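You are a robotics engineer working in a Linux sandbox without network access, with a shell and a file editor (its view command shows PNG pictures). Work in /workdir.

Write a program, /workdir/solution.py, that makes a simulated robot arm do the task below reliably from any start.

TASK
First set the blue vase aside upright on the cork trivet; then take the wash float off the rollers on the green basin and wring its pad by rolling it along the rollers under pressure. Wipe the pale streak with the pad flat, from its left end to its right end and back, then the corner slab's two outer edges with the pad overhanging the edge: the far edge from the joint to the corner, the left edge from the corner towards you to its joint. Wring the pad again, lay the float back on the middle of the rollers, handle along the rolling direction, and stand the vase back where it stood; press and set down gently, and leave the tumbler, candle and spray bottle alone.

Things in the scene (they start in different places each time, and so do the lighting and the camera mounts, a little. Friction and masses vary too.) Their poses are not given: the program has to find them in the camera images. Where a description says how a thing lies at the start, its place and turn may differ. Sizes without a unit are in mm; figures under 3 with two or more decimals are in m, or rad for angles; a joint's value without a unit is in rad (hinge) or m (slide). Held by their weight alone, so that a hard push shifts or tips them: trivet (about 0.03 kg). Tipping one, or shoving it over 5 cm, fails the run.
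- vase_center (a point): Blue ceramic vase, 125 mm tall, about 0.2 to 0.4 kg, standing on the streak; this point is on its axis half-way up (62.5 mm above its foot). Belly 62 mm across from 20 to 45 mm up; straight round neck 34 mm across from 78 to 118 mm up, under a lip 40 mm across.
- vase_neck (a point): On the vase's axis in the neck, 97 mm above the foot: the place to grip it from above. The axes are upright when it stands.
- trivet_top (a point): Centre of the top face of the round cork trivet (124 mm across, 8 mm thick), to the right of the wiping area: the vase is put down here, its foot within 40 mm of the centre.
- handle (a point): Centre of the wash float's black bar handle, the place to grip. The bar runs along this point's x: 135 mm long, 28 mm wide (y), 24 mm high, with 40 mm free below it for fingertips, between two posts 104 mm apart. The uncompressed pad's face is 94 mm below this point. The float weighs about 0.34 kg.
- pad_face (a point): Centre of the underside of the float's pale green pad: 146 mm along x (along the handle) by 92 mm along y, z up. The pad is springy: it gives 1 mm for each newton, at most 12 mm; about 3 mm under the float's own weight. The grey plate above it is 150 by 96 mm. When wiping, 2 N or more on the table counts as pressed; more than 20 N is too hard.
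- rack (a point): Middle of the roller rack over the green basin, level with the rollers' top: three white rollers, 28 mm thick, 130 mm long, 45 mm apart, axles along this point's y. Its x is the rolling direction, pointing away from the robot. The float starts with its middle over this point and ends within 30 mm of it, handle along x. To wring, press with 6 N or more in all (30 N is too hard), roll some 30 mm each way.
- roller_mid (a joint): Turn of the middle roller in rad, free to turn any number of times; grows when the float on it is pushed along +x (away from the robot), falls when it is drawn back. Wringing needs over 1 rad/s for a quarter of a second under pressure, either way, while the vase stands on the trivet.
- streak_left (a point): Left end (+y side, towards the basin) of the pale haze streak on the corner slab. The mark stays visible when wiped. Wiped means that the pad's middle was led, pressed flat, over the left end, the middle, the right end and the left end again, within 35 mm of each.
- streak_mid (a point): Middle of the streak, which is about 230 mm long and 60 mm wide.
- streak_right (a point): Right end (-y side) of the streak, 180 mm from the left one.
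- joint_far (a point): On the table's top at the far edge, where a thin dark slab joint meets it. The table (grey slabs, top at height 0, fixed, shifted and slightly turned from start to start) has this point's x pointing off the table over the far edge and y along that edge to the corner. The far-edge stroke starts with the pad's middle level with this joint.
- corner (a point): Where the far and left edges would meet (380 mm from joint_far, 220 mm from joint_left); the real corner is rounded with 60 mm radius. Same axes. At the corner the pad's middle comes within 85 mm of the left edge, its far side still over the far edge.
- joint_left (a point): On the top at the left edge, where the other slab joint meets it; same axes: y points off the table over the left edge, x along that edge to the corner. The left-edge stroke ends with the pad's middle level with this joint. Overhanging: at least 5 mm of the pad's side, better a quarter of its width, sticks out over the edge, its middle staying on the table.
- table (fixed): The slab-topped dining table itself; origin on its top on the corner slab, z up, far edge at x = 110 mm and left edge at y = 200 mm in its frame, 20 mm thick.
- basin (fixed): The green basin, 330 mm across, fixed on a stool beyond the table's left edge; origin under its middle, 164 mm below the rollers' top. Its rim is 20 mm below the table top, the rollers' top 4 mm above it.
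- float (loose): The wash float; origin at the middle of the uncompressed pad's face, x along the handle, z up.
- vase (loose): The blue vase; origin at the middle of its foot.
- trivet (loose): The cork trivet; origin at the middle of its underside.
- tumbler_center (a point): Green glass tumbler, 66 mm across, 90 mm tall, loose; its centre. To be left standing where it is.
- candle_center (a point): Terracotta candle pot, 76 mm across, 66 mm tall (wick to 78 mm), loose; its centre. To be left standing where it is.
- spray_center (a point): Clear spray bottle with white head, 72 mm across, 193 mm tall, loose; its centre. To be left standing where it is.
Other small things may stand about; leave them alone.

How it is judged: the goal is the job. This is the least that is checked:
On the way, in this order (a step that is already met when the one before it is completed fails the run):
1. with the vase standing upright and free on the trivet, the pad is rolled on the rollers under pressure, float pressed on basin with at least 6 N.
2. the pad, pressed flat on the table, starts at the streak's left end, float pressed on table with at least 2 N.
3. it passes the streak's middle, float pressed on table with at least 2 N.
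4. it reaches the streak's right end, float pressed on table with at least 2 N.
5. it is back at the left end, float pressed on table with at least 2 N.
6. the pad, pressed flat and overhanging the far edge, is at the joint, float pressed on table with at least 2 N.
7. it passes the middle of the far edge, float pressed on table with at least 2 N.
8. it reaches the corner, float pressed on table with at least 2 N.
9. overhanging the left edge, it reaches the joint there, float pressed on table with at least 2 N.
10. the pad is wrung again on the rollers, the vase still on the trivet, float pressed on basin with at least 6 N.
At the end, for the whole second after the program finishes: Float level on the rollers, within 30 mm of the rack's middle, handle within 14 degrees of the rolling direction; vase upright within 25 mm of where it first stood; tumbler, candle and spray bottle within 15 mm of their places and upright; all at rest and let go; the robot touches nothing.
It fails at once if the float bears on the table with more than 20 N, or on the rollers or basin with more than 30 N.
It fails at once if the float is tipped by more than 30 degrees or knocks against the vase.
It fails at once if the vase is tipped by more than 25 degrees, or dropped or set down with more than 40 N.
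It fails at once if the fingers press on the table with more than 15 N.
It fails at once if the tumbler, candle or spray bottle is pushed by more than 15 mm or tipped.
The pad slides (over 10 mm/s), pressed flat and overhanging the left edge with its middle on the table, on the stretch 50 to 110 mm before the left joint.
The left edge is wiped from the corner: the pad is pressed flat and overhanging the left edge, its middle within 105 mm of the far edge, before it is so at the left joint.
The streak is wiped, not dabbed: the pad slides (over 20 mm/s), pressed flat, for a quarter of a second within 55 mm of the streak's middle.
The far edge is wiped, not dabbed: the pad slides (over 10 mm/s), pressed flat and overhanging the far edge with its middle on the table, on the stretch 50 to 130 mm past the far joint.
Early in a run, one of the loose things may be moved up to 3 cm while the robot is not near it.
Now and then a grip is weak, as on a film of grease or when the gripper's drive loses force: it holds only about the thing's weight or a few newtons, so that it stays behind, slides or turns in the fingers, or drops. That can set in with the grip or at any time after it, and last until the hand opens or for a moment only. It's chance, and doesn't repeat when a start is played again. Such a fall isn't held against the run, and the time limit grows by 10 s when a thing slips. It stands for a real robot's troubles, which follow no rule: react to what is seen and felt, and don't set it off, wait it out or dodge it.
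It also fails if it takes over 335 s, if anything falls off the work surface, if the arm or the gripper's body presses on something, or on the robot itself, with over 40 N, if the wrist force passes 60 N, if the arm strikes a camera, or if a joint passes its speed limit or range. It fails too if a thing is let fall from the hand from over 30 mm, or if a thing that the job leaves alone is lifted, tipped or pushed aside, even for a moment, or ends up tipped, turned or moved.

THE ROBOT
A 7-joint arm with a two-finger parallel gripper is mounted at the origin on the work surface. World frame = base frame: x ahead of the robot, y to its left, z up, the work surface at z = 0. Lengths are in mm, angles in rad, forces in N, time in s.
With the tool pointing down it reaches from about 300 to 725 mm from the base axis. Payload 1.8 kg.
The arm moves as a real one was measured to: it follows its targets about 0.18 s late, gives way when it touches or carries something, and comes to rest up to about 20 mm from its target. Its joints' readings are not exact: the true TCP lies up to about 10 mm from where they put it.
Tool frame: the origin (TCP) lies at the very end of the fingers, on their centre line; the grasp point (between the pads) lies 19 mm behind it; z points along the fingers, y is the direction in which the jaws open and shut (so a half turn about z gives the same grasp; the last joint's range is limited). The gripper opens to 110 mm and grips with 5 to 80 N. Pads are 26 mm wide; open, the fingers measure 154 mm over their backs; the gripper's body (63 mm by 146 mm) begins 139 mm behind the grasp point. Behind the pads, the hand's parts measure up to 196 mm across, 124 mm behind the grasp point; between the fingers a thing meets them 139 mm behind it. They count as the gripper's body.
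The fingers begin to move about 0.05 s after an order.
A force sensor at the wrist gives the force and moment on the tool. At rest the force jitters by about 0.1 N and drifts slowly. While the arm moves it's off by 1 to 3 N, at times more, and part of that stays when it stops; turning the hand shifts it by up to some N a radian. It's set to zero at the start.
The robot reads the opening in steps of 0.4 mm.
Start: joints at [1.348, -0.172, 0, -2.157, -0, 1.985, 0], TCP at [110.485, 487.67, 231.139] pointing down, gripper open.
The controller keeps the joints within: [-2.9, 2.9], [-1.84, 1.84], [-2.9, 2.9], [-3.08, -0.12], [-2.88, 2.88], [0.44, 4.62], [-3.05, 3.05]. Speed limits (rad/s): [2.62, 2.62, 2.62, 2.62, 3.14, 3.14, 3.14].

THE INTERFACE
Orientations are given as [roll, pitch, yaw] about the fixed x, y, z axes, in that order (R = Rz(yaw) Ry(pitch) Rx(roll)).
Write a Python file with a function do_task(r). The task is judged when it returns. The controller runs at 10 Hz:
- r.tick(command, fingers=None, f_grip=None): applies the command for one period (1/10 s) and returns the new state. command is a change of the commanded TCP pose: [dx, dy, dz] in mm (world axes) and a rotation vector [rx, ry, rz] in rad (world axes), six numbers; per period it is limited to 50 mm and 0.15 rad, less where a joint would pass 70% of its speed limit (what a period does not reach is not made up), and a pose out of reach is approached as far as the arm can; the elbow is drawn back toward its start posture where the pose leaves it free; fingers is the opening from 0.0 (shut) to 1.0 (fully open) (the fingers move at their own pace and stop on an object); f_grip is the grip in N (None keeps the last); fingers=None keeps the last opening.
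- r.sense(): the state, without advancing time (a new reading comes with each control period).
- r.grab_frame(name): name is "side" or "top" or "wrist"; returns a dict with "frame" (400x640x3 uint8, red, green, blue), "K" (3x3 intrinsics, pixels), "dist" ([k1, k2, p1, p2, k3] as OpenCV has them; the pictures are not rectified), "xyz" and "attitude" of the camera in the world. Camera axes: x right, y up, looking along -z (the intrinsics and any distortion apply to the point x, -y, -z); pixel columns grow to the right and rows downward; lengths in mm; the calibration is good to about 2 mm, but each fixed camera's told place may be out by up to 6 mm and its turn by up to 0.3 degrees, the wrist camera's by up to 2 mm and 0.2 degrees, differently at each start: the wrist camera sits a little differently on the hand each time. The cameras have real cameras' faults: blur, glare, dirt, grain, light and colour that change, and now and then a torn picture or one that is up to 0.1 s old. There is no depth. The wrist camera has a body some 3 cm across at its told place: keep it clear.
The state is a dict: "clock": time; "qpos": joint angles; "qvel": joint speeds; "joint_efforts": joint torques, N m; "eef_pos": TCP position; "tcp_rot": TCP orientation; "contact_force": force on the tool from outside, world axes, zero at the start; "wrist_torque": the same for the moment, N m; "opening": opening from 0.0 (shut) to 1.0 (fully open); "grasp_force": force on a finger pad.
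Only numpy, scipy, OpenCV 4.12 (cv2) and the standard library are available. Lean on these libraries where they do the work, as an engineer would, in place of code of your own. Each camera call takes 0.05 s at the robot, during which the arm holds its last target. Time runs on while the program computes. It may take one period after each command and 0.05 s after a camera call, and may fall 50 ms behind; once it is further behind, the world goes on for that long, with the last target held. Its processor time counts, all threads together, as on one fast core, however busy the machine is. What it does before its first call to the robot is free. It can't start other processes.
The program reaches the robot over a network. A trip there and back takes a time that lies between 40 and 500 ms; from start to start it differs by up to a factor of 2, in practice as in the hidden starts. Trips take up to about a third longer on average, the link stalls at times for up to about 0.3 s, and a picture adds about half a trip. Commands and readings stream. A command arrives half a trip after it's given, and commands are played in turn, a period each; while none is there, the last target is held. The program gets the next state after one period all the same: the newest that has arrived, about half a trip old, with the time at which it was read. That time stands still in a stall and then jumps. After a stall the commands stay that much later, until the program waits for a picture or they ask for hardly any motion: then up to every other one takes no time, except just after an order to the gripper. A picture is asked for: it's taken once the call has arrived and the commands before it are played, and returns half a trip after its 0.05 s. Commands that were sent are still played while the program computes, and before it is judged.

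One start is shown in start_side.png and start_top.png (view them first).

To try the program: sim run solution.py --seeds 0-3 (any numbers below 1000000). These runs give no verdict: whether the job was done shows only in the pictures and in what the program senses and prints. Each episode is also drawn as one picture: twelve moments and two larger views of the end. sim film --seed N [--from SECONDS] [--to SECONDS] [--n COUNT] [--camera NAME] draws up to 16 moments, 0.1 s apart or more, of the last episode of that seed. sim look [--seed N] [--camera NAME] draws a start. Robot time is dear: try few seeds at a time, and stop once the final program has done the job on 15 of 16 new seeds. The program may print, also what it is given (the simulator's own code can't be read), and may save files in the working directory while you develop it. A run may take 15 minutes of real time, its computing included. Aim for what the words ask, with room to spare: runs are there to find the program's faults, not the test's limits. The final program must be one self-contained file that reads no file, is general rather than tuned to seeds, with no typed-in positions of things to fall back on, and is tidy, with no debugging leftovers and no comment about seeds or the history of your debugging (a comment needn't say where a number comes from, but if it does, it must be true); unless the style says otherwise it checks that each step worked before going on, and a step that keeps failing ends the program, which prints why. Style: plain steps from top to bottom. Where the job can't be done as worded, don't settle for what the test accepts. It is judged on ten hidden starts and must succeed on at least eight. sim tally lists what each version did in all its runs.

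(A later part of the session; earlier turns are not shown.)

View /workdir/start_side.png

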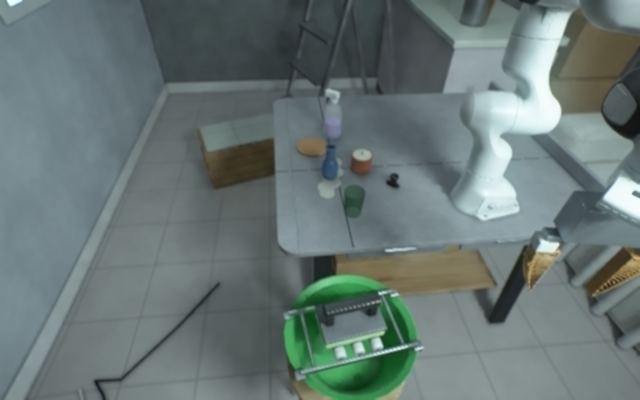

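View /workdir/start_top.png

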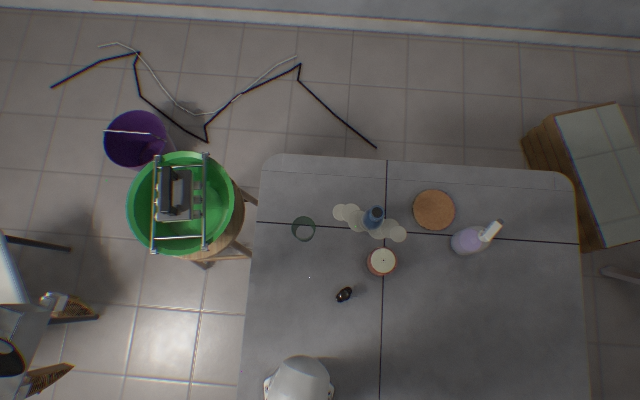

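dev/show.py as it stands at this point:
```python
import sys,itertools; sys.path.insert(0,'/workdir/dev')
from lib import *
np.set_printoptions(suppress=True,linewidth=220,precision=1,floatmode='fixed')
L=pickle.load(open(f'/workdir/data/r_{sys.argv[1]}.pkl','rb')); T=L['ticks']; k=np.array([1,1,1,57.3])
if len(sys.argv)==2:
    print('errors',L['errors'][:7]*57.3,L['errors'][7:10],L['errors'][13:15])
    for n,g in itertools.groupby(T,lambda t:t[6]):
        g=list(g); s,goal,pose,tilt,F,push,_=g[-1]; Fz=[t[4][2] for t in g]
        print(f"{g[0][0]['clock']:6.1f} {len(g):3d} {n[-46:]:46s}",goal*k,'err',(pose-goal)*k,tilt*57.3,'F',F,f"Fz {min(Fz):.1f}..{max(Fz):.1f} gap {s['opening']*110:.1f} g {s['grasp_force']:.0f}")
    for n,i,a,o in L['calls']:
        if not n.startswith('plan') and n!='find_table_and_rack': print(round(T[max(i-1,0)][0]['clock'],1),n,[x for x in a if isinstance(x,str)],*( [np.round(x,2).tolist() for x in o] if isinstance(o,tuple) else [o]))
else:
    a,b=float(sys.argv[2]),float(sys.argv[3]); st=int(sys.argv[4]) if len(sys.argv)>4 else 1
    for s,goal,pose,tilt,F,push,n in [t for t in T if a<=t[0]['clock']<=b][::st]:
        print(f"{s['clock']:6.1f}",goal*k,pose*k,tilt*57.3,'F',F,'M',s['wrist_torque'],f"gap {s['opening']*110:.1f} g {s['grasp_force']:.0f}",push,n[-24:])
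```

```bash
cd /workdir; python3 dev/show.py 79396d 19 25.2 2 | cut -c1-100; echo; python3 dev/show.py 79396d 55 63 3| cut -c1-130; echo; python3 dev/show.py 79396d 129 152 4| cut -c1-130; echo;  python3 dev/show.py 79396d 168 187 4| cut -c1-130; echo;  python3 dev/show.py 79396d 201 214 3| cut -c1-130
python3 - <<'E'
import pickle,numpy as np
np.set_printoptions(suppress=True,precision=3,linewidth=200)
L=pickle.load(open('/workdir/data/r_79396d.pkl','rb'))
for t in L['ticks']:
    if 21<t[0]['clock']<25 and int(t[0]['clock']*10)%3==0: print(t[0]['qpos'],t[0]['qvel'])
E
```

```text
  19.1 [-10.0  70.0 230.0   0.0] [-21.8  80.8 225.5   1.5] [1.3 1.6] F [-0.4  0.2 -0.0] M [ 0.0 -0.1
  19.2 [-11.0  74.8 230.0  -0.1] [-21.8  80.8 225.5   1.5] [1.3 1.6] F [-0.5 -0.2  0.3] M [ 0.0 -0.0
  19.4 [-16.0  99.0 230.0  -0.4] [-21.8  80.8 225.5   1.5] [1.3 1.6] F [-0.5  0.1 -0.1] M [-0.0 -0.0
  19.6 [-25.0 142.5 230.0  -1.0] [-22.0  82.9 225.7   1.7] [1.3 1.5] F [-0.9 -1.1  0.3] M [-0.1 -0.0
  19.9 [-35.0 190.9 230.0  -1.7] [-24.1  99.7 226.9   1.9] [1.3 1.4] F [-0.4 -1.5 -0.2] M [-0.2 -0.1
  20.0 [-45.0 239.2 230.0  -2.3] [-31.8 139.4 227.6   1.2] [0.9 1.4] F [-1.2  0.1  0.2] M [-0.0 -0.1
  20.2 [-55.1 287.6 230.0  -3.0] [-46.7 190.7 227.4   0.2] [0.5 1.4] F [-0.4  1.2  0.0] M [ 0.1 -0.0
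  20.4 [-65.1 335.9 230.0  -3.7] [-60.7 237.2 230.7  -1.0] [0.1 0.9] F [-0.0  1.0 -1.0] M [ 0.1  0.0
  20.6 [-74.1 379.5 230.0  -4.3] [-69.3 282.2 233.5  -2.2] [-0.2  0.1] F [-1.5  0.2  0.1] M [ 0.0  0
  20.8 [-79.1 403.7 230.0  -4.6] [-74.4 321.4 233.5  -3.1] [-0.4 -0.4] F [-1.4 -0.4 -0.1] M [ 0.1  0
  21.0 [-80.1 408.5 230.0  -4.7] [-80.6 374.4 231.7  -4.1] [-0.3 -0.7] F [-1.0  0.6  0.5] M [ 0.1  0
  21.2 [-80.1 408.5 230.0  -4.7] [-83.4 403.1 229.5  -4.5] [-0.3 -0.5] F [-1.1  0.6 -0.3] M [ 0.2  0
  21.4 [-80.1 408.5 230.0  -4.7] [-81.8 412.3 228.1  -4.7] [-0.3 -0.3] F [-0.9  0.5  0.0] M [0.1 0.1
  21.6 [-80.1 408.5 230.0  -4.7] [-76.3 411.5 227.9  -5.1] [-0.4 -0.2] F [-0.5  0.3  0.1] M [ 0.0  0
  21.9 [-80.1 408.5 230.0  -4.7] [-74.3 410.5 228.6  -5.2] [-0.5 -0.2] F [-0.6  0.1  0.2] M [ 0.1  0
  22.0 [-80.1 408.5 230.0  -4.7] [-73.7 410.0 228.9  -5.3] [-0.6 -0.3] F [-0.7  0.2 -0.1] M [ 0.0  0
  22.2 [-80.1 408.5 230.0  -4.7] [-73.1 409.2 228.6  -5.4] [-0.7 -0.4] F [-0.5  0.2  0.1] M [ 0.1  0
  22.4 [-80.1 408.5 230.0  -4.7] [-72.9 409.0 228.4  -5.4] [-0.8 -0.4] F [-0.7  0.1 -0.1] M [ 0.1  0
  22.6 [-80.1 408.5 230.0  -4.7] [-72.9 409.0 228.3  -5.4] [-0.9 -0.5] F [-0.7  0.3  0.2] M [0.1 0.0
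  22.8 [-80.1 408.5 230.0  -4.7] [-73.2 409.3 228.1  -5.4] [-0.9 -0.5] F [-0.7  0.3  0.3] M [ 0.1  0
  23.1 [-80.1 408.5 230.0  -4.7] [-74.1 410.2 227.9  -5.5] [-0.8 -0.3] F [-0.8  0.4 -0.1] M [0.1 0.0
  23.2 [-80.1 408.5 230.0  -4.7] [-74.9 411.1 228.0  -5.6] [-0.6 -0.2] F [-0.7  0.0  0.1] M [0.1 0.0
  23.4 [-80.1 408.5 230.0  -4.7] [-75.5 411.8 228.9  -5.5] [-0.5 -0.2] F [-0.7  0.1 -0.1] M [0.1 0.0
  23.6 [-80.1 408.5 230.0  -4.7] [-75.9 412.1 230.1  -5.4] [-0.3 -0.1] F [-0.6  0.1  0.2] M [ 0.1  0
  23.8 [-80.1 408.5 230.0  -4.7] [-76.5 412.2 231.7  -5.1] [-0.2 -0.1] F [-0.7 -0.1  0.0] M [0.0 0.0
  24.1 [-80.1 408.5 230.0  -4.7] [-77.1 411.8 232.3  -4.9] [-0.1 -0.0] F [-0.7  0.2 -0.0] M [ 0.1  0
  24.2 [-80.1 408.5 230.0  -4.7] [-78.3 410.7 232.2  -4.8] [-0.1  0.1] F [-0.7  0.0  0.1] M [0.1 0.0
  24.4 [-80.1 408.5 230.0  -4.7] [-79.6 409.4 232.0  -4.7] [-0.1  0.1] F [-0.7  0.2  0.3] M [0.1 0.0
  24.6 [-80.1 408.5 230.0  -4.7] [-80.7 408.3 231.6  -4.6] [-0.2  0.2] F [-0.8  0.4 -0.3] M [0.0 0.0
  24.8 [-80.1 408.5 230.0  -4.7] [-81.6 407.2 231.2  -4.6] [-0.2  0.3] F [-0.6  0.3 -0.0] M [ 0.1  0
  25.0 [-80.1 408.5 230.0  -4.7] [-82.3 406.5 230.8  -4.6] [-0.3  0.3] F [-0.5  0.2  0.0] M [0.1 0.0

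  55.1 [ -86.5 -390.8  102.0  -15.4] [ -85.4 -388.8  102.7  -15.5] [ 0.5 -0.5] F [-0.1  0.3 -3.2] M [ 0.0  0.0 -0.0] gap 33.6 g 30
  55.4 [ -86.5 -390.8  101.3  -15.4] [ -85.5 -388.9  102.7  -15.5] [ 0.5 -0.4] F [ 0.2 -0.1  0.1] M [ 0.0  0.0 -0.0] gap 33.6 g 30
  55.7 [ -86.5 -390.8  100.0  -15.4] [ -86.1 -389.6  102.5  -15.3] [ 0.3 -0.3] F [-0.1  0.1  0.1] M [ 0.0 -0.0  0.0] gap 33.6 g 30
  56.0 [ -86.5 -390.8   98.7  -15.4] [ -86.9 -389.8  101.3  -15.1] [ 0.3 -0.1] F [ 0.1 -0.1  0.0] M [ 0.0  0.0 -0.0] gap 33.6 g 30
  56.2 [ -86.5 -390.8   97.3  -15.4] [ -87.6 -389.9  100.0  -15.0] [0.3 0.1] F [ 0.1 -0.2  0.0] M [ 0.0 -0.0  0.0] gap 33.6 g 30 5
  56.6 [ -86.5 -390.8   96.0  -15.4] [ -88.1 -389.8   98.8  -14.9] [0.3 0.2] F [ 0.0 -0.2 -0.0] M [ 0.0 -0.0  0.0] gap 33.6 g 30 5
  56.8 [ -86.5 -390.8   94.7  -15.4] [ -88.4 -389.6   97.9  -14.9] [0.4 0.3] F [ 0.1 -0.2  0.2] M [ 0.0 -0.0  0.0] gap 33.6 g 30 5
  57.2 [ -86.5 -390.8   93.4  -15.4] [ -88.8 -389.3   96.5  -14.8] [0.4 0.4] F [0.1 0.1 0.2] M [ 0.0 -0.0  0.0] gap 33.6 g 30 5 ca
  57.5 [ -86.5 -390.8   92.1  -15.4] [ -89.0 -389.0   95.5  -14.8] [0.5 0.4] F [-0.0  0.1  0.2] M [ 0.0 -0.0  0.0] gap 33.6 g 30 5
  57.8 [ -86.5 -390.8   90.8  -15.4] [ -89.3 -388.7   94.5  -14.8] [0.6 0.5] F [0.1 0.1 0.1] M [ 0.0 -0.0 -0.0] gap 33.6 g 30 5 ca
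  58.1 [ -86.5 -390.8   89.5  -15.4] [ -89.6 -388.5   93.4  -14.8] [0.6 0.6] F [-0.1 -0.0  0.2] M [ 0.0 -0.0 -0.0] gap 33.6 g 30 5
  58.4 [ -86.5 -390.8   88.2  -15.4] [ -89.8 -388.3   92.5  -14.9] [0.7 0.7] F [0.0 0.0 0.5] M [ 0.0 -0.0 -0.0] gap 33.6 g 30 5 ca
  58.6 [ -86.5 -390.8   87.0  -15.4] [ -88.8 -389.1   91.5  -15.1] [0.5 0.6] F [ 0.1 -0.4  0.3] M [ 0.0 -0.0 -0.0] gap 33.6 g 30 5
  58.9 [ -86.5 -390.8   85.7  -15.4] [ -87.4 -390.5   90.3  -15.3] [0.3 0.4] F [0.2 0.2 0.4] M [ 0.0 -0.0 -0.0] gap 33.6 g 30 5 ca
  59.3 [ -86.5 -390.8   84.4  -15.4] [ -86.0 -391.7   89.0  -15.4] [0.1 0.2] F [-0.3  0.1  0.2] M [ 0.1 -0.0  0.0] gap 33.6 g 30 5
  59.6 [ -86.5 -390.8   83.1  -15.4] [ -85.3 -392.3   88.1  -15.5] [0.1 0.2] F [ 0.1 -0.2  0.2] M [ 0.0 -0.0 -0.0] gap 33.6 g 30 5
  59.8 [ -86.5 -390.8   81.8  -15.4] [ -85.1 -392.4   88.0  -15.5] [0.0 0.1] F [-0.4  0.1  0.8] M [ 0.1  0.1 -0.0] gap 33.6 g 30 5
  60.1 [ -86.5 -390.8   80.8  -15.4] [ -85.0 -392.5   88.0  -15.5] [0.0 0.1] F [-0.4  0.4  1.3] M [0.2 0.2 0.0] gap 33.6 g 30 5 ca
  60.5 [ -86.5 -390.8   79.8  -15.4] [ -84.9 -392.6   88.0  -15.5] [0.0 0.1] F [-0.4  0.1  1.8] M [ 0.2  0.2 -0.0] gap 33.6 g 30 5
  60.8 [ -86.5 -390.8   79.0  -15.4] [ -84.8 -392.6   88.0  -15.5] [0.0 0.1] F [-0.9  0.4  2.2] M [ 0.3  0.3 -0.0] gap 33.6 g 30 5
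  61.1 [ -86.5 -390.8   78.4  -15.4] [ -84.7 -392.7   87.9  -15.5] [0.0 0.0] F [-1.1  0.6  3.6] M [0.4 0.4 0.0] gap 33.6 g 30 5 ca
  61.3 [ -86.5 -390.8   78.1  -15.4] [ -84.6 -392.8   87.9  -15.5] [-0.0  0.0] F [-1.4  0.6  4.5] M [0.4 0.4 0.0] gap 33.6 g 30 No
  61.7 [ -86.5 -390.8   78.1  -15.4] [ -84.0 -393.3   87.9  -15.5] [-0.1 -0.1] F [-0.0 -0.6  3.3] M [ 0.0 -0.0 -0.0] gap 42.7 g 0 
  62.0 [ -86.5 -390.8   78.1  -15.4] [ -83.4 -393.6   85.2  -15.5] [-0.4 -0.4] F [ 0.0 -0.0  3.1] M [0.1 0.0 0.0] gap 70.1 g 0 Non
  62.3 [ -86.5 -390.8   78.1  -15.4] [ -84.6 -392.5   82.4  -15.5] [-0.4 -0.3] F [-0.2 -0.2  3.2] M [ 0.1  0.0 -0.0] gap 70.1 g 0 
  62.6 [ -86.5 -390.8   80.0  -15.4] [ -86.0 -391.2   80.0  -15.5] [-0.3 -0.2] F [-0.1 -0.4  3.2] M [ 0.1  0.0 -0.0] gap 70.1 g 0 
  62.9 [ -86.5 -390.8   97.5  -15.4] [ -87.1 -390.2   78.7  -15.5] [-0.2 -0.1] F [ 0.2 -0.4  3.0] M [ 0.1  0.0 -0.0] gap 70.1 g 0 

 129.1 [ 27.9  57.5  81.0 -81.8] [ 26.8  59.5  88.0 -82.0] [0.5 0.3] F [-0.2  0.8  0.2] M [ 0.0 -0.1 -0.0] gap 25.6 g 60 None stro
 129.4 [ 27.9  57.5  80.3 -81.8] [ 26.7  59.3  85.4 -81.9] [0.5 0.4] F [ 0.0 -0.1 -0.0] M [ 0.0 -0.1 -0.0] gap 25.6 g 60 8.5 strok
 129.9 [ 27.9  57.5  77.5 -81.8] [ 27.6  58.3  85.6 -81.8] [0.3 0.2] F [-0.3 -0.0  0.1] M [ 0.0 -0.1 -0.0] gap 25.6 g 60 8.5 strok
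 130.3 [ 27.9  57.5  74.7 -81.8] [ 28.9  57.5  83.8 -81.8] [0.1 0.1] F [-0.0  0.0  0.4] M [ 0.1 -0.1 -0.0] gap 25.6 g 60 8.5 strok
 130.7 [ 27.9  57.5  71.9 -81.8] [ 29.8  57.2  81.0 -81.8] [-0.0  0.0] F [-0.0 -0.3  0.1] M [ 0.1 -0.1 -0.0] gap 25.6 g 60 8.5 str
 131.1 [ 27.9  57.5  69.1 -81.8] [ 30.0  57.2  78.5 -81.8] [-0.1  0.0] F [-0.0  0.1  0.1] M [ 0.0 -0.1 -0.0] gap 25.6 g 60 8.5 str
 131.5 [ 27.9  57.5  66.3 -81.8] [ 29.0  57.3  75.6 -81.8] [-0.1  0.0] F [-0.1  0.2  0.3] M [ 0.1 -0.1 -0.0] gap 25.6 g 60 8.5 str
 131.9 [ 27.9  57.5  63.5 -81.8] [ 28.5  57.4  73.9 -81.8] [-0.1 -0.0] F [-0.0  0.1  1.2] M [ 0.0  0.0 -0.0] gap 25.6 g 60 8.5 str
 132.2 [ 27.9  57.5  61.0 -81.8] [ 28.4  57.3  73.1 -81.8] [-0.0 -0.1] F [-0.3  0.1  2.1] M [-0.0  0.1 -0.0] gap 25.6 g 60 8.5 str
 132.6 [ 27.9  57.5  58.8 -81.8] [ 28.4  57.3  72.2 -81.8] [-0.0 -0.2] F [-0.2 -0.1  3.0] M [-0.0  0.1 -0.0] gap 25.6 g 60 8.5 str
 133.1 [ 27.9  57.5  57.0 -81.8] [ 28.4  57.3  71.4 -81.8] [-0.0 -0.2] F [ 0.1 -0.1  3.8] M [-0.0  0.1 -0.0] gap 25.6 g 60 8.5 str
 133.5 [ 27.9  57.5  55.4 -81.8] [ 28.4  57.3  70.7 -81.8] [-0.0 -0.2] F [-0.1 -0.1  4.2] M [-0.1  0.2 -0.0] gap 25.6 g 60 8.5 str
 133.7 [ 27.9  57.5  53.9 -81.8] [ 28.4  57.3  70.4 -81.8] [-0.0 -0.2] F [ 0.1 -0.1  4.6] M [-0.1  0.2 -0.0] gap 25.6 g 60 8.5 str
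 134.2 [ 27.9  57.5  52.6 -81.8] [ 28.4  57.3  69.7 -81.8] [-0.0 -0.2] F [-0.3 -0.3  5.3] M [-0.1  0.2 -0.0] gap 25.6 g 60 8.5 str
 134.7 [ 27.9  57.5  51.5 -81.8] [ 28.5  57.3  69.0 -81.8] [-0.0 -0.1] F [-0.1 -0.2  5.9] M [-0.1  0.2 -0.0] gap 25.6 g 60 8.5 str
 135.0 [ 27.9  57.5  50.6 -81.8] [ 28.5  57.4  68.7 -81.8] [-0.0 -0.1] F [-0.0 -0.2  6.2] M [-0.1  0.2 -0.0] gap 25.6 g 60 8.5 str
 135.4 [ 27.9  57.5  49.8 -81.8] [ 28.5  57.4  68.4 -81.8] [-0.0 -0.1] F [-0.1 -0.3  6.6] M [-0.1  0.2 -0.0] gap 25.6 g 60 8.5 str
 135.8 [ 27.9  57.5  49.2 -81.8] [ 28.5  57.4  68.1 -81.8] [-0.0 -0.1] F [ 0.0 -0.3  6.7] M [-0.2  0.2 -0.0] gap 25.6 g 60 8.5 str
 136.3 [ 27.9  57.5  48.5 -81.8] [ 28.5  57.4  67.8 -81.8] [-0.0 -0.1] F [ 0.1 -0.5  7.1] M [-0.2  0.2 -0.0] gap 25.6 g 60 8.5 str
 136.7 [ 28.2  55.3  48.1 -81.8] [ 28.5  57.4  67.6 -81.8] [-0.0 -0.1] F [ 0.0 -0.3  7.3] M [-0.2  0.2 -0.0] gap 25.6 g 60 8.5 str
 137.1 [ 30.1  42.0  47.6 -81.8] [ 28.5  57.2  67.5 -81.8] [-0.0 -0.1] F [-0.0  1.5  7.3] M [0.4 0.3 0.0] gap 25.6 g 60 8.5 stroke
 137.5 [ 32.4  26.6  47.2 -81.8] [ 29.2  49.6  67.3 -82.6] [ 0.0 -0.1] F [0.0 2.4 7.3] M [ 0.6  0.3 -0.1] gap 25.6 g 60 8.5 stroke
 137.8 [ 34.6  11.1  46.9 -81.8] [ 30.1  36.0  67.0 -83.3] [-0.0 -0.2] F [0.1 2.8 8.1] M [ 0.7  0.3 -0.1] gap 25.6 g 60 8.5 stroke
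 138.2 [ 36.8  -4.4  46.7 -81.8] [ 30.5  22.4  66.7 -82.8] [-0.0 -0.2] F [-0.2  3.2  7.6] M [ 0.8  0.3 -0.1] gap 25.6 g 60 8.5 str
 138.7 [ 39.1 -19.9  46.6 -81.8] [ 31.4   5.8  66.4 -82.0] [-0.0 -0.3] F [-0.5  2.3  8.3] M [ 0.8  0.4 -0.1] gap 25.6 g 60 8.5 str
 139.0 [ 41.3 -35.4  46.6 -81.8] [ 34.0  -6.0  66.1 -81.6] [-0.1 -0.3] F [-0.6  2.2  8.9] M [ 0.8  0.6 -0.1] gap 25.6 g 60 8.5 str
 139.4 [ 43.6 -50.9  46.7 -81.8] [ 39.9 -23.9  65.9 -81.5] [-0.2 -0.6] F [-1.1  2.3  9.1] M [ 0.9  0.8 -0.1] gap 25.6 g 60 8.5 str
 139.9 [ 45.8 -66.4  47.0 -81.8] [ 45.2 -39.6  65.9 -81.5] [-0.3 -0.9] F [-0.8  3.1  9.0] M [ 0.9  0.8 -0.1] gap 25.6 g 60 8.5 str
 140.3 [ 48.1 -81.9  47.2 -81.8] [ 49.6 -54.8  66.0 -81.6] [-0.3 -1.1] F [-0.7  2.4  9.2] M [ 1.0  0.7 -0.1] gap 25.6 g 60 8.5 str
 140.6 [ 50.3 -97.4  47.5 -81.8] [ 51.9 -69.5  66.3 -81.7] [-0.2 -1.0] F [-0.4  2.7  9.2] M [ 0.9  0.4 -0.1] gap 25.6 g 60 8.5 str
 141.1 [  52.5 -112.7   47.7  -81.8] [ 52.7 -86.8  66.4 -81.8] [-0.1 -0.6] F [-0.2  2.6  9.2] M [ 0.9  0.3 -0.1] gap 25.6 g 60 8.5
 141.5 [  53.7 -120.5   47.9  -81.8] [  52.8 -102.7   66.3  -81.8] [-0.1 -0.3] F [0.2 2.2 9.0] M [ 0.8  0.2 -0.1] gap 25.6 g 60 8.
 141.9 [  53.7 -120.6   48.0  -81.8] [  52.9 -113.4   66.2  -81.7] [-0.1 -0.1] F [-0.0  2.3  8.7] M [ 0.8  0.2 -0.0] gap 25.6 g 60
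 142.3 [  53.7 -120.6   48.0  -81.8] [  52.9 -114.0   66.4  -81.7] [-0.1 -0.1] F [-0.2  2.7  8.8] M [ 0.8  0.1 -0.0] gap 25.6 g 60
 142.7 [  53.7 -120.6   48.1  -81.8] [  52.9 -114.5   66.4  -81.8] [-0.1 -0.0] F [0.3 2.5 8.8] M [ 0.8  0.1 -0.0] gap 25.6 g 60 8.
 143.1 [  53.7 -120.6   48.1  -81.8] [  52.9 -118.4   66.4  -81.8] [-0.1 -0.0] F [-0.2  2.7  8.4] M [ 0.8  0.1 -0.0] gap 25.6 g 60
 143.5 [  53.7 -120.6   48.1  -81.8] [  53.0 -120.6   66.4  -81.8] [-0.0  0.0] F [-0.5  2.5  8.4] M [ 0.8  0.2 -0.0] gap 25.6 g 60
 143.9 [  53.4 -118.4   48.0  -81.8] [  53.1 -121.2   66.4  -81.8] [0.1 0.1] F [-0.7  2.9  8.4] M [ 0.8  0.2 -0.0] gap 25.6 g 60 8
 144.2 [  51.4 -105.1   48.0  -81.8] [  53.1 -121.0   66.3  -81.8] [0.1 0.1] F [-0.7  1.5  8.5] M [ 0.3  0.3 -0.0] gap 25.6 g 60 8
 144.7 [ 49.2 -89.6  48.0 -81.8] [  53.3 -120.1   66.3  -81.7] [0.1 0.1] F [-0.7 -2.7  8.6] M [-1.1  0.2 -0.0] gap 25.6 g 60 8.5 s
 145.1 [ 46.9 -74.1  48.0 -81.8] [  56.1 -107.7   66.3  -80.6] [0.4 0.0] F [-1.0 -2.8  9.2] M [-1.2  0.2 -0.0] gap 25.6 g 60 8.5 s
 145.4 [ 44.7 -58.6  48.2 -81.8] [ 57.7 -94.2  65.3 -80.5] [0.3 0.2] F [ 0.1 -2.8  9.7] M [-1.3 -0.1 -0.0] gap 25.6 g 60 8.5 strok
 145.8 [ 42.5 -43.2  48.6 -81.8] [ 55.3 -77.9  65.8 -81.1] [0.3 0.4] F [ 0.6 -2.6  9.1] M [-1.0 -0.6 -0.0] gap 25.6 g 60 8.5 strok
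 146.3 [ 40.2 -27.7  48.7 -81.8] [ 48.7 -59.0  66.4 -81.7] [0.4 0.6] F [ 0.9 -1.8  8.1] M [-0.9 -0.9 -0.1] gap 25.6 g 60 8.5 strok
 146.7 [ 38.0 -12.2  48.6 -81.8] [ 42.5 -43.7  66.3 -82.0] [0.3 0.6] F [ 1.5 -2.4  8.9] M [-0.8 -0.8 -0.0] gap 25.6 g 60 8.5 strok
 147.1 [ 35.7   3.3  48.7 -81.8] [ 37.3 -28.2  66.1 -82.0] [0.2 0.5] F [ 0.7 -2.8  8.2] M [-0.7 -0.7 -0.0] gap 25.6 g 60 8.5 strok
 147.4 [ 33.5  18.8  48.8 -81.8] [ 33.9 -13.1  66.1 -82.0] [0.0 0.5] F [ 0.2 -2.3  8.7] M [-0.7 -0.5 -0.0] gap 25.6 g 60 8.5 strok
 147.9 [ 31.2  34.3  48.8 -81.8] [ 31.9   2.8  66.0 -81.9] [-0.0  0.5] F [ 0.1 -2.7  8.9] M [-0.7 -0.4 -0.1] gap 25.6 g 60 8.5 str
 148.2 [ 29.0  49.6  48.9 -81.8] [ 30.9  17.3  65.9 -81.8] [-0.1  0.4] F [ 0.2 -2.6  9.0] M [-0.7 -0.3 -0.0] gap 25.6 g 60 8.5 str
 148.7 [ 27.9  57.4  49.1 -81.8] [ 30.0  33.9  65.9 -81.7] [-0.2  0.4] F [ 0.3 -3.0  8.7] M [-0.7 -0.3 -0.0] gap 25.6 g 60 8.5 str
 149.1 [ 27.9  57.5  49.2 -81.8] [ 29.3  43.5  65.9 -81.7] [-0.2  0.3] F [ 0.6 -2.8  8.8] M [-0.7 -0.2 -0.0] gap 25.6 g 60 8.5 str
 149.5 [ 27.9  57.5  49.3 -81.8] [ 29.3  44.0  65.8 -81.6] [-0.2  0.2] F [ 0.3 -3.0  8.9] M [-0.8 -0.1 -0.0] gap 25.6 g 60 8.5 str
 149.8 [ 27.9  57.5  49.5 -81.8] [ 29.1  46.3  65.8 -81.6] [-0.2  0.2] F [ 0.5 -2.8  8.7] M [-0.8 -0.1 -0.0] gap 25.6 g 60 8.5 str
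 150.3 [ 27.9  57.5  49.6 -81.8] [ 28.4  52.0  65.9 -81.6] [-0.2  0.1] F [ 0.4 -2.5  8.7] M [-0.7 -0.1 -0.0] gap 25.6 g 60 8.5 str
 150.7 [ 27.9  57.5  49.7 -81.8] [ 27.7  56.6  65.9 -81.6] [-0.2  0.1] F [ 0.7 -2.6  8.9] M [-0.7 -0.1  0.0] gap 25.6 g 60 8.5 str
 151.1 [ 27.9  57.5  49.9 -81.8] [ 27.4  59.0  65.9 -81.6] [-0.2  0.1] F [ 0.6 -2.3  8.8] M [-0.7 -0.0  0.0] gap 25.6 g 60 8.5 str
 151.9 [ 27.9  57.5  52.1 -81.8] [ 27.4  59.0  65.8 -81.6] [-0.2  0.0] F [ 0.7 -2.0  8.9] M [-0.5  0.0  0.0] gap 25.6 g 60 None st

 168.1 [  88.0 -180.0   47.5  -90.0] [  88.1 -180.6   68.1  -90.0] [-0.1 -0.1] F [-0.6 -0.5  6.7] M [-0.1  0.4  0.0] gap 25.6 g 60
 168.5 [  88.0 -179.8   46.9  -90.0] [  88.1 -180.6   67.8  -90.0] [-0.1 -0.1] F [-0.6 -0.6  7.0] M [-0.2  0.4  0.0] gap 25.6 g 60
 168.9 [  88.0 -170.9   46.4  -90.0] [  88.1 -180.5   67.6  -90.0] [-0.1 -0.0] F [-0.9 -0.9  7.1] M [-0.2  0.4  0.0] gap 25.6 g 60
 169.3 [  88.0 -153.1   46.1  -90.0] [  89.3 -177.6   66.8  -90.1] [-0.2 -0.1] F [-0.2 -2.1  8.1] M [-0.6  0.4  0.0] gap 25.6 g 60
 169.6 [  88.0 -135.1   46.1  -90.0] [  93.2 -164.3   65.5  -90.1] [-0.2 -0.2] F [-0.0 -2.1  9.0] M [-0.7  0.4  0.1] gap 25.6 g 60
 170.1 [  88.0 -117.2   46.6  -90.0] [  96.2 -146.6   65.3  -90.0] [-0.2 -0.4] F [ 0.5 -3.0  9.5] M [-0.8  0.2  0.1] gap 25.6 g 60
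 170.5 [ 88.0 -99.2  46.8 -90.0] [  95.4 -128.2   65.7  -90.0] [-0.2 -0.5] F [ 0.7 -2.9  9.1] M [-0.8 -0.1  0.1] gap 25.6 g 60 8.5
 170.9 [ 88.0 -81.3  47.0 -90.0] [  92.2 -110.2   65.8  -90.0] [-0.1 -0.3] F [ 1.3 -2.1  9.2] M [-0.8 -0.1  0.1] gap 25.6 g 60 8.5
 171.3 [ 88.0 -63.3  47.3 -90.0] [ 88.6 -92.7  65.7 -90.0] [-0.1 -0.0] F [ 0.2 -2.1  8.6] M [-0.8 -0.1  0.0] gap 25.6 g 60 8.5 str
 171.7 [ 88.0 -45.3  47.3 -90.0] [ 86.1 -74.6  65.8 -90.2] [-0.1  0.1] F [ 0.5 -2.6  8.7] M [-0.9 -0.1 -0.0] gap 25.6 g 60 8.5 str
 172.1 [ 88.0 -27.4  47.3 -90.0] [ 85.7 -57.3  65.8 -90.2] [-0.1  0.2] F [ 0.3 -3.0  9.1] M [-0.9 -0.1 -0.0] gap 25.6 g 60 8.5 str
 172.5 [ 88.0  -9.4  47.5 -90.0] [ 86.4 -38.6  65.8 -90.1] [-0.1  0.2] F [-0.1 -2.8  8.6] M [-0.9 -0.1 -0.0] gap 25.6 g 60 8.5 str
 172.9 [ 88.0   8.5  47.6 -90.0] [ 87.2 -20.8  65.8 -90.0] [-0.1  0.2] F [ 0.2 -2.7  8.8] M [-0.8 -0.1 -0.0] gap 25.6 g 60 8.5 str
 173.2 [ 88.0  26.5  47.7 -90.0] [ 87.7  -6.7  65.8 -90.0] [-0.1  0.2] F [ 0.5 -2.7  8.3] M [-0.8 -0.1 -0.0] gap 25.6 g 60 8.5 str
 173.7 [ 88.0  44.4  47.8 -90.0] [ 88.1  13.8  65.8 -90.0] [-0.1  0.2] F [ 0.5 -3.0  8.7] M [-0.8 -0.1 -0.0] gap 25.6 g 60 8.5 str
 174.1 [ 88.0  62.4  47.9 -90.0] [ 88.1  32.0  65.8 -90.0] [-0.1  0.2] F [ 0.6 -2.9  8.8] M [-0.8 -0.0 -0.0] gap 25.6 g 60 8.5 str
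 174.5 [ 88.0  80.3  48.0 -90.0] [ 87.6  50.1  65.8 -90.0] [-0.1  0.2] F [ 0.3 -2.6  8.9] M [-0.8 -0.0  0.0] gap 25.6 g 60 8.5 str
 174.8 [ 88.0  98.3  48.2 -90.0] [ 86.8  64.4  65.9 -90.0] [-0.1  0.2] F [ 0.4 -2.3  8.5] M [-0.8 -0.0  0.0] gap 25.6 g 60 8.5 str
 175.3 [ 88.0 116.3  48.3 -90.0] [ 85.1  85.3  65.9 -90.0] [-0.1  0.1] F [ 0.7 -2.1  9.3] M [-0.8 -0.0  0.0] gap 25.6 g 60 8.5 str
 175.7 [ 88.0 134.2  48.5 -90.0] [ 83.1 102.7  65.9 -90.0] [-0.1  0.1] F [ 0.6 -2.4  8.9] M [-0.7 -0.0  0.0] gap 25.6 g 60 8.5 str
 176.1 [ 87.5 144.1  48.5 -83.8] [ 81.5 120.7  66.7 -89.9] [-0.1 -0.0] F [ 0.0 -2.3  7.9] M [-0.7  0.1  0.0] gap 25.6 g 60 8.5 str
 176.5 [ 86.6 150.1  48.1 -74.5] [ 80.5 135.0  67.7 -86.6] [-0.1 -0.2] F [ 0.1 -1.2  6.9] M [-0.3  0.2 -0.1] gap 25.6 g 60 8.5 str
 176.9 [ 84.3 155.7  47.8 -65.3] [ 81.1 142.6  67.0 -78.3] [ 0.2 -0.2] F [-0.9 -0.8  7.7] M [-0.4  0.6 -0.1] gap 25.6 g 60 8.5 str
 177.3 [ 81.3 161.0  47.6 -56.1] [ 82.8 149.7  66.8 -69.6] [ 0.4 -0.2] F [-0.7 -0.9  8.3] M [-0.6  0.7 -0.1] gap 25.6 g 60 8.5 str
 177.7 [ 77.6 165.9  47.5 -46.9] [ 84.0 156.7  66.7 -61.0] [ 0.6 -0.3] F [-0.9 -2.1  8.3] M [-0.7  0.6 -0.1] gap 25.6 g 60 8.5 str
 178.1 [ 73.0 169.8  47.4 -37.7] [ 83.3 163.2  67.0 -52.0] [ 0.7 -0.4] F [-0.8 -1.4  7.6] M [-0.7  0.4 -0.1] gap 25.6 g 60 8.5 str
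 178.5 [ 68.1 173.3  47.2 -28.5] [ 82.1 168.7  67.1 -43.2] [ 0.8 -0.4] F [-0.5 -1.6  7.9] M [-0.7  0.4 -0.1] gap 25.6 g 60 8.5 str
 178.9 [ 62.4 175.6  47.0 -19.3] [ 80.8 173.8  67.2 -33.9] [ 0.9 -0.3] F [-0.8 -1.1  8.0] M [-0.7  0.3 -0.1] gap 25.6 g 60 8.5 str
 179.3 [ 56.6 177.1  46.9 -10.0] [ 77.5 177.4  65.4 -25.1] [ 0.9 -0.1] F [-0.1 -1.2  9.7] M [-0.6  0.1 -0.1] gap 25.6 g 60 8.5 str
 179.7 [ 50.5 177.9  47.2  -0.8] [ 70.6 179.2  65.9 -16.4] [0.8 0.2] F [ 0.5 -0.4  8.7] M [-0.3 -0.5 -0.0] gap 25.6 g 60 8.5 strok
 180.1 [ 33.6 178.0  47.2   0.0] [ 59.6 178.1  66.1  -8.3] [0.6 0.5] F [ 1.9 -0.3  8.3] M [-0.4 -0.6  0.0] gap 25.6 g 60 8.5 strok
 180.5 [ 15.7 178.0  47.2   0.0] [ 45.3 177.7  66.1  -6.0] [0.4 0.2] F [ 2.4 -0.5  8.5] M [-0.2 -0.8  0.1] gap 25.6 g 60 8.5 strok
 180.9 [ -2.3 178.0  47.1   0.0] [ 25.3 177.9  66.3  -5.2] [0.1 0.0] F [ 2.5 -0.6  8.2] M [ 0.1 -0.8 -0.0] gap 25.6 g 60 8.5 strok
 181.3 [-20.2 178.0  47.0   0.0] [  9.0 177.8  66.1  -4.3] [-0.2 -0.1] F [ 3.3 -0.9  8.0] M [ 0.2 -0.8 -0.0] gap 25.6 g 60 8.5 str
 181.6 [-38.2 178.0  46.8   0.0] [ -6.0 177.2  66.2  -2.3] [-0.4 -0.2] F [ 3.3 -0.5  7.9] M [ 0.3 -0.7 -0.0] gap 25.6 g 60 8.5 str
 182.1 [-56.1 178.0  46.7   0.0] [-26.4 175.7  66.2  -0.0] [-0.6 -0.2] F [ 3.0 -0.7  8.5] M [ 0.2 -0.7 -0.0] gap 25.6 g 60 8.5 str
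 182.5 [-74.1 178.0  46.7   0.0] [-45.0 175.8  66.1   0.8] [-0.5 -0.1] F [ 2.7 -0.6  8.0] M [ 0.1 -0.7 -0.0] gap 25.6 g 60 8.5 str
 182.9 [-92.0 178.0  46.5   0.0] [-63.5 176.7  66.2   0.9] [-0.3 -0.0] F [ 2.9 -1.4  8.5] M [ 0.1 -0.8 -0.0] gap 25.6 g 60 8.5 str
 183.3 [-107.4  178.0   46.4    0.0] [-81.5 177.6  66.1   1.1] [-0.0  0.0] F [ 2.9 -0.2  7.9] M [ 0.1 -0.8 -0.0] gap 25.6 g 60 8.5
 183.7 [-110.0  178.0   46.3    0.0] [-97.9 178.1  66.3   1.4] [0.1 0.1] F [ 2.9 -0.9  7.9] M [ 0.1 -0.8 -0.0] gap 25.6 g 60 8.5 s
 184.1 [-110.0  178.0   46.0    0.0] [-104.9  177.8   66.4    1.3] [0.2 0.1] F [ 2.5 -0.3  7.9] M [ 0.2 -0.7  0.0] gap 25.6 g 60 8
 184.5 [-110.0  178.0   45.8    0.0] [-105.9  177.8   66.0    0.7] [0.2 0.1] F [ 2.0 -0.6  8.2] M [ 0.0 -0.6  0.1] gap 25.6 g 60 8
 185.3 [-110.0  178.0   45.9    0.0] [-107.3  178.1   66.1   -0.3] [0.2 0.1] F [ 2.7 -1.1  7.8] M [-0.1 -0.8  0.0] gap 25.6 g 60 N
 185.7 [-110.0  178.0   53.8    0.0] [-107.4  178.1   65.2   -0.3] [ 0.3 -0.0] F [ 3.0 -1.1  8.8] M [-0.3 -0.8  0.1] gap 25.6 g 60
 186.1 [-110.0  178.0   69.4    0.0] [-107.4  178.2   66.4   -0.3] [ 0.3 -0.2] F [ 2.4 -1.4  7.7] M [-0.4 -0.4  0.0] gap 25.6 g 60
 186.5 [-110.0  178.0   85.2    0.0] [-110.0  180.1   69.6   -0.0] [ 0.4 -0.4] F [ 1.6 -0.7  4.7] M [-0.2 -0.2  0.0] gap 25.6 g 60
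 186.9 [-110.0  178.0   96.2    0.0] [-118.1  179.1   75.3    0.0] [0.0 0.5] F [-0.1 -0.6 -0.2] M [0.0 0.1 0.0] gap 25.6 g 60 None

 201.1 [-33.5 401.2  41.9  -4.2] [-33.3 401.4  68.6  -4.2] [ 0.1 -0.1] F [-1.2 -1.4 10.3] M [-0.4  0.6 -0.1] gap 25.6 g 60 13.0 wr
 201.3 [-33.5 401.2  41.2  -4.2] [-33.3 401.4  68.3  -4.2] [ 0.1 -0.1] F [-1.2 -1.1 10.5] M [-0.4  0.6 -0.1] gap 25.6 g 60 13.0 wr
 201.6 [-33.4 401.2  40.6  -4.2] [-33.3 401.4  68.1  -4.2] [ 0.1 -0.1] F [-1.4 -1.4 10.7] M [-0.5  0.6 -0.1] gap 25.6 g 60 13.0 wr
 201.9 [-28.4 400.8  40.0  -4.2] [-33.3 401.4  67.8  -4.2] [ 0.1 -0.1] F [-1.5 -1.3 11.0] M [-0.5  0.6 -0.1] gap 25.6 g 60 13.0 wr
 202.1 [-16.4 399.9  39.5  -4.2] [-33.3 401.3  67.5  -4.2] [ 0.1 -0.0] F [-1.6 -0.9 11.3] M [-0.4  0.7 -0.1] gap 25.6 g 60 13.0 wr
 202.6 [ -6.0 399.1  39.0  -4.2] [-31.1 400.9  66.9  -4.2] [ 0.3 -0.1] F [-1.9  0.2 11.7] M [-0.1  0.8 -0.1] gap 25.6 g 60 13.0 wr
 202.8 [ -3.6 399.0  38.7  -4.2] [-24.3 400.4  66.8  -4.2] [ 0.4 -0.4] F [-2.4 -0.6 12.3] M [-0.4  1.0 -0.1] gap 25.6 g 60 13.0 wr
 203.2 [ -3.6 399.0  38.5  -4.2] [-10.7 399.5  66.1  -4.2] [ 0.5 -0.9] F [-1.5 -1.5 12.6] M [-0.8  1.0 -0.1] gap 25.6 g 60 13.0 wr
 203.5 [ -3.6 399.0  38.5  -4.2] [ -4.7 399.1  66.1  -4.2] [ 0.6 -1.1] F [-1.1 -1.9 13.1] M [-1.1  0.7 -0.1] gap 25.6 g 60 13.0 wr
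 203.8 [ -3.6 399.0  38.5  -4.2] [ -3.7 399.1  66.1  -4.2] [ 0.6 -1.1] F [-1.2 -2.1 13.1] M [-1.1  0.7 -0.1] gap 25.6 g 60 13.0 wr
 204.1 [ -6.0 399.1  38.6  -4.2] [ -3.4 399.1  66.1  -4.2] [ 0.5 -1.0] F [-1.3 -2.3 13.1] M [-1.0  0.7 -0.1] gap 25.6 g 60 13.0 wr
 204.3 [-16.4 399.9  38.6  -4.2] [ -2.5 399.1  66.1  -4.2] [ 0.3 -0.8] F [-1.4 -2.3 13.2] M [-0.9  0.6 -0.1] gap 25.6 g 60 13.0 wr
 204.6 [-29.2 400.9  38.6  -4.2] [ -2.3 399.1  66.1  -4.2] [ 0.2 -0.7] F [-1.1 -2.3 12.7] M [-0.8  0.4 -0.1] gap 25.6 g 60 13.0 wr
 204.9 [-42.1 401.8  38.6  -4.2] [ -2.6 399.3  66.1  -4.2] [ 0.2 -0.6] F [ 1.2 -3.4 13.0] M [-1.2 -0.3 -0.1] gap 25.6 g 60 13.0 wr
 205.3 [-54.7 402.7  39.0  -4.2] [ -6.6 401.3  66.0  -3.8] [ 0.2 -0.5] F [ 1.9 -3.9 15.2] M [-1.4 -0.5 -0.1] gap 25.6 g 60 13.0 wr
 205.6 [-62.6 403.3  39.4  -4.2] [-18.6 403.3  66.0  -3.1] [-0.1 -0.1] F [ 2.1 -3.2 13.4] M [-0.8 -0.9 -0.1] gap 25.6 g 60 13.0 wr
 205.8 [-63.4 403.4  39.5  -4.2] [-34.5 404.6  66.0  -2.8] [-0.3  0.4] F [ 2.3 -1.7 12.6] M [-0.4 -1.0 -0.1] gap 25.6 g 60 13.0 wr
 206.1 [-63.4 403.4  39.4  -4.2] [-46.1 405.5  66.0  -2.9] [-0.5  0.7] F [ 2.2 -2.1 12.4] M [-0.3 -0.9 -0.1] gap 25.6 g 60 13.0 wr
 206.4 [-63.4 403.4  39.2  -4.2] [-52.2 405.8  66.2  -3.1] [-0.3  0.6] F [ 1.9 -1.1 12.2] M [-0.0 -0.9  0.0] gap 25.6 g 60 13.0 wr
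 206.8 [-63.4 403.4  39.0  -4.2] [-55.7 406.1  66.0  -3.4] [-0.1  0.4] F [ 2.1 -0.4 12.5] M [ 0.1 -0.7  0.1] gap 25.6 g 60 13.0 wr
 207.0 [-63.4 403.4  38.9  -4.2] [-59.2 406.3  65.8  -3.7] [-0.0  0.4] F [ 1.4  0.0 12.4] M [ 0.1 -0.6  0.1] gap 25.6 g 60 13.0 wr
 207.4 [-63.4 403.4  38.8  -4.2] [-64.2 406.5  65.8  -4.1] [0.1 0.2] F [ 1.3  0.5 12.6] M [ 0.2 -0.5  0.1] gap 25.6 g 60 13.0 wrin
 207.6 [-63.4 403.4  38.7  -4.2] [-66.7 406.5  65.8  -4.3] [0.2 0.2] F [ 1.5  1.0 12.5] M [ 0.3 -0.5  0.1] gap 25.6 g 60 13.0 wrin
 207.9 [-63.4 403.4  38.6  -4.2] [-68.8 406.4  65.8  -4.5] [0.3 0.1] F [ 1.5  1.6 12.7] M [ 0.4 -0.4  0.1] gap 25.6 g 60 13.0 wrin
 208.2 [-63.4 403.4  38.5  -4.2] [-68.9 406.3  65.8  -4.5] [0.3 0.1] F [ 1.5  1.7 12.8] M [ 0.4 -0.4  0.1] gap 25.6 g 60 13.0 wrin
 208.5 [-63.4 403.4  38.4  -4.2] [-68.9 406.3  65.8  -4.5] [0.3 0.1] F [ 1.4  1.8 12.7] M [ 0.4 -0.4  0.1] gap 25.6 g 60 13.0 wrin
 208.9 [-63.4 403.4  38.3  -4.2] [-68.9 406.3  65.8  -4.5] [0.3 0.1] F [ 1.3  1.8 12.6] M [ 0.5 -0.4  0.1] gap 25.6 g 60 13.0 wrin
 209.1 [-63.4 403.4  38.2  -4.2] [-68.9 406.3  65.8  -4.5] [0.3 0.0] F [ 1.1  2.3 12.6] M [ 0.7 -0.2  0.1] gap 25.6 g 60 13.0 wrin
 209.4 [-63.4 403.4  38.1  -4.2] [-68.8 406.2  65.8  -4.5] [0.3 0.0] F [ 0.5  2.8 12.8] M [ 0.9 -0.1  0.1] gap 25.6 g 60 13.0 wrin
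 209.8 [-63.4 403.4  38.1  -4.2] [-68.7 406.1  65.8  -4.5] [0.3 0.0] F [-0.1  3.4 13.0] M [1.0 0.1 0.1] gap 25.6 g 60 13.0 wring/s
 210.0 [-63.4 403.4  38.1  -4.2] [-68.6 405.9  65.8  -4.6] [0.3 0.0] F [-0.8  3.3 13.2] M [1.0 0.3 0.0] gap 25.6 g 60 13.0 wring/s
 210.4 [-63.4 403.4  38.2  -4.2] [-67.9 405.1  65.8  -4.7] [0.3 0.0] F [-1.1  3.5 13.3] M [1.0 0.4 0.0] gap 25.6 g 60 13.0 wring/s
 210.7 [-62.6 403.3  38.3  -4.2] [-67.0 404.0  65.8  -4.8] [0.3 0.0] F [-0.9  3.3 13.3] M [1.0 0.4 0.0] gap 25.6 g 60 13.0 wring/s
 210.9 [-54.7 402.7  38.4  -4.2] [-66.2 403.1  65.8  -4.9] [0.3 0.0] F [-0.8  3.2 13.3] M [1.0 0.4 0.0] gap 25.6 g 60 13.0 wring/s
 211.3 [-42.2 401.8  38.3  -4.2] [-64.1 401.3  66.2  -5.1] [ 0.3 -0.0] F [-1.0  2.8 12.2] M [ 0.8  0.5 -0.0] gap 25.6 g 60 13.0 wr
 211.5 [-34.4 401.2  37.9  -4.2] [-56.1 398.4  66.9  -5.2] [ 0.4 -0.3] F [-2.0  2.5 11.8] M [ 0.6  0.8 -0.1] gap 25.6 g 60 13.0 wr
 211.9 [-33.5 401.2  37.6  -4.2] [-41.4 397.2  66.1  -5.1] [ 0.5 -0.5] F [-1.5  1.9 12.1] M [ 0.3  0.8 -0.1] gap 25.6 g 60 13.0 wr
 212.2 [-33.5 401.2  37.4  -4.2] [-36.0 397.0  66.0  -4.9] [ 0.3 -0.3] F [-1.7  0.7 13.2] M [ 0.0  0.8 -0.2] gap 25.6 g 60 13.0 wr
 212.4 [-33.5 401.2  37.5  -4.2] [-35.4 397.1  66.0  -4.6] [ 0.1 -0.1] F [-1.8 -0.4 13.0] M [-0.1  0.7 -0.1] gap 25.6 g 60 13.0 wr
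 213.2 [-33.5 401.2  37.5  -4.2] [-34.4 397.5  66.0  -4.1] [-0.1  0.2] F [-1.6 -2.1 13.3] M [-0.5  0.5 -0.1] gap 25.6 g 60 None /s
 213.5 [-33.5 401.2  39.7  -4.2] [-34.2 397.5  66.0  -4.1] [-0.1  0.2] F [-1.7 -2.1 13.9] M [-0.6  0.6 -0.1] gap 25.6 g 60 None /s
 213.8 [-33.5 401.2  49.4  -4.2] [-33.8 397.5  66.0  -4.1] [-0.1  0.2] F [-1.7 -2.7 14.8] M [-0.8  0.6 -0.1] gap 25.6 g 60 None /s
[ 0.433  0.044  0.289 -1.9   -0.048  1.97   0.802] [ 0.297  0.332  0.036  0.372 -0.103 -0.068  0.418]
[ 0.489  0.119  0.289 -1.814 -0.066  1.951  0.871] [ 0.083  0.145 -0.041  0.163 -0.009 -0.043  0.055]
[ 0.512  0.139  0.26  -1.788 -0.066  1.942  0.873] [ 0.076  0.022 -0.104  0.042 -0.    -0.018  0.001]
[ 0.535  0.142  0.233 -1.782 -0.066  1.938  0.873] [ 0.078  0.001 -0.087  0.009 -0.    -0.005 -0.   ]
[ 0.559  0.142  0.208 -1.781 -0.066  1.938  0.873] [ 0.071 -0.    -0.073  0.001  0.     0.001  0.001]
[ 0.579  0.142  0.188 -1.781 -0.066  1.938  0.873] [ 0.063  0.001 -0.063 -0.001  0.001  0.    -0.001]
[ 0.596  0.142  0.171 -1.781 -0.064  1.938  0.873] [ 0.056  0.    -0.056 -0.002  0.018  0.001 -0.001]
[ 0.611  0.142  0.156 -1.781 -0.058  1.938  0.873] [ 0.05  -0.    -0.051  0.     0.024 -0.     0.   ]
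[ 0.625  0.139  0.141 -1.781 -0.05   1.938  0.869] [ 0.04  -0.015 -0.047  0.     0.025 -0.006 -0.026]
[ 0.647  0.131  0.115 -1.784 -0.038  1.935  0.852] [ 0.032 -0.018 -0.037 -0.023  0.014 -0.001 -0.025]
[ 0.656  0.125  0.105 -1.791 -0.035  1.935  0.846] [ 0.028 -0.022 -0.034 -0.028  0.009 -0.    -0.017]
[ 0.664  0.12   0.096 -1.799 -0.033  1.935  0.842] [ 0.028 -0.015 -0.029 -0.024  0.006  0.001 -0.008]
[ 0.672  0.116  0.087 -1.805 -0.031  1.935  0.841] [ 0.025 -0.009 -0.026 -0.014  0.004  0.    -0.002]
```

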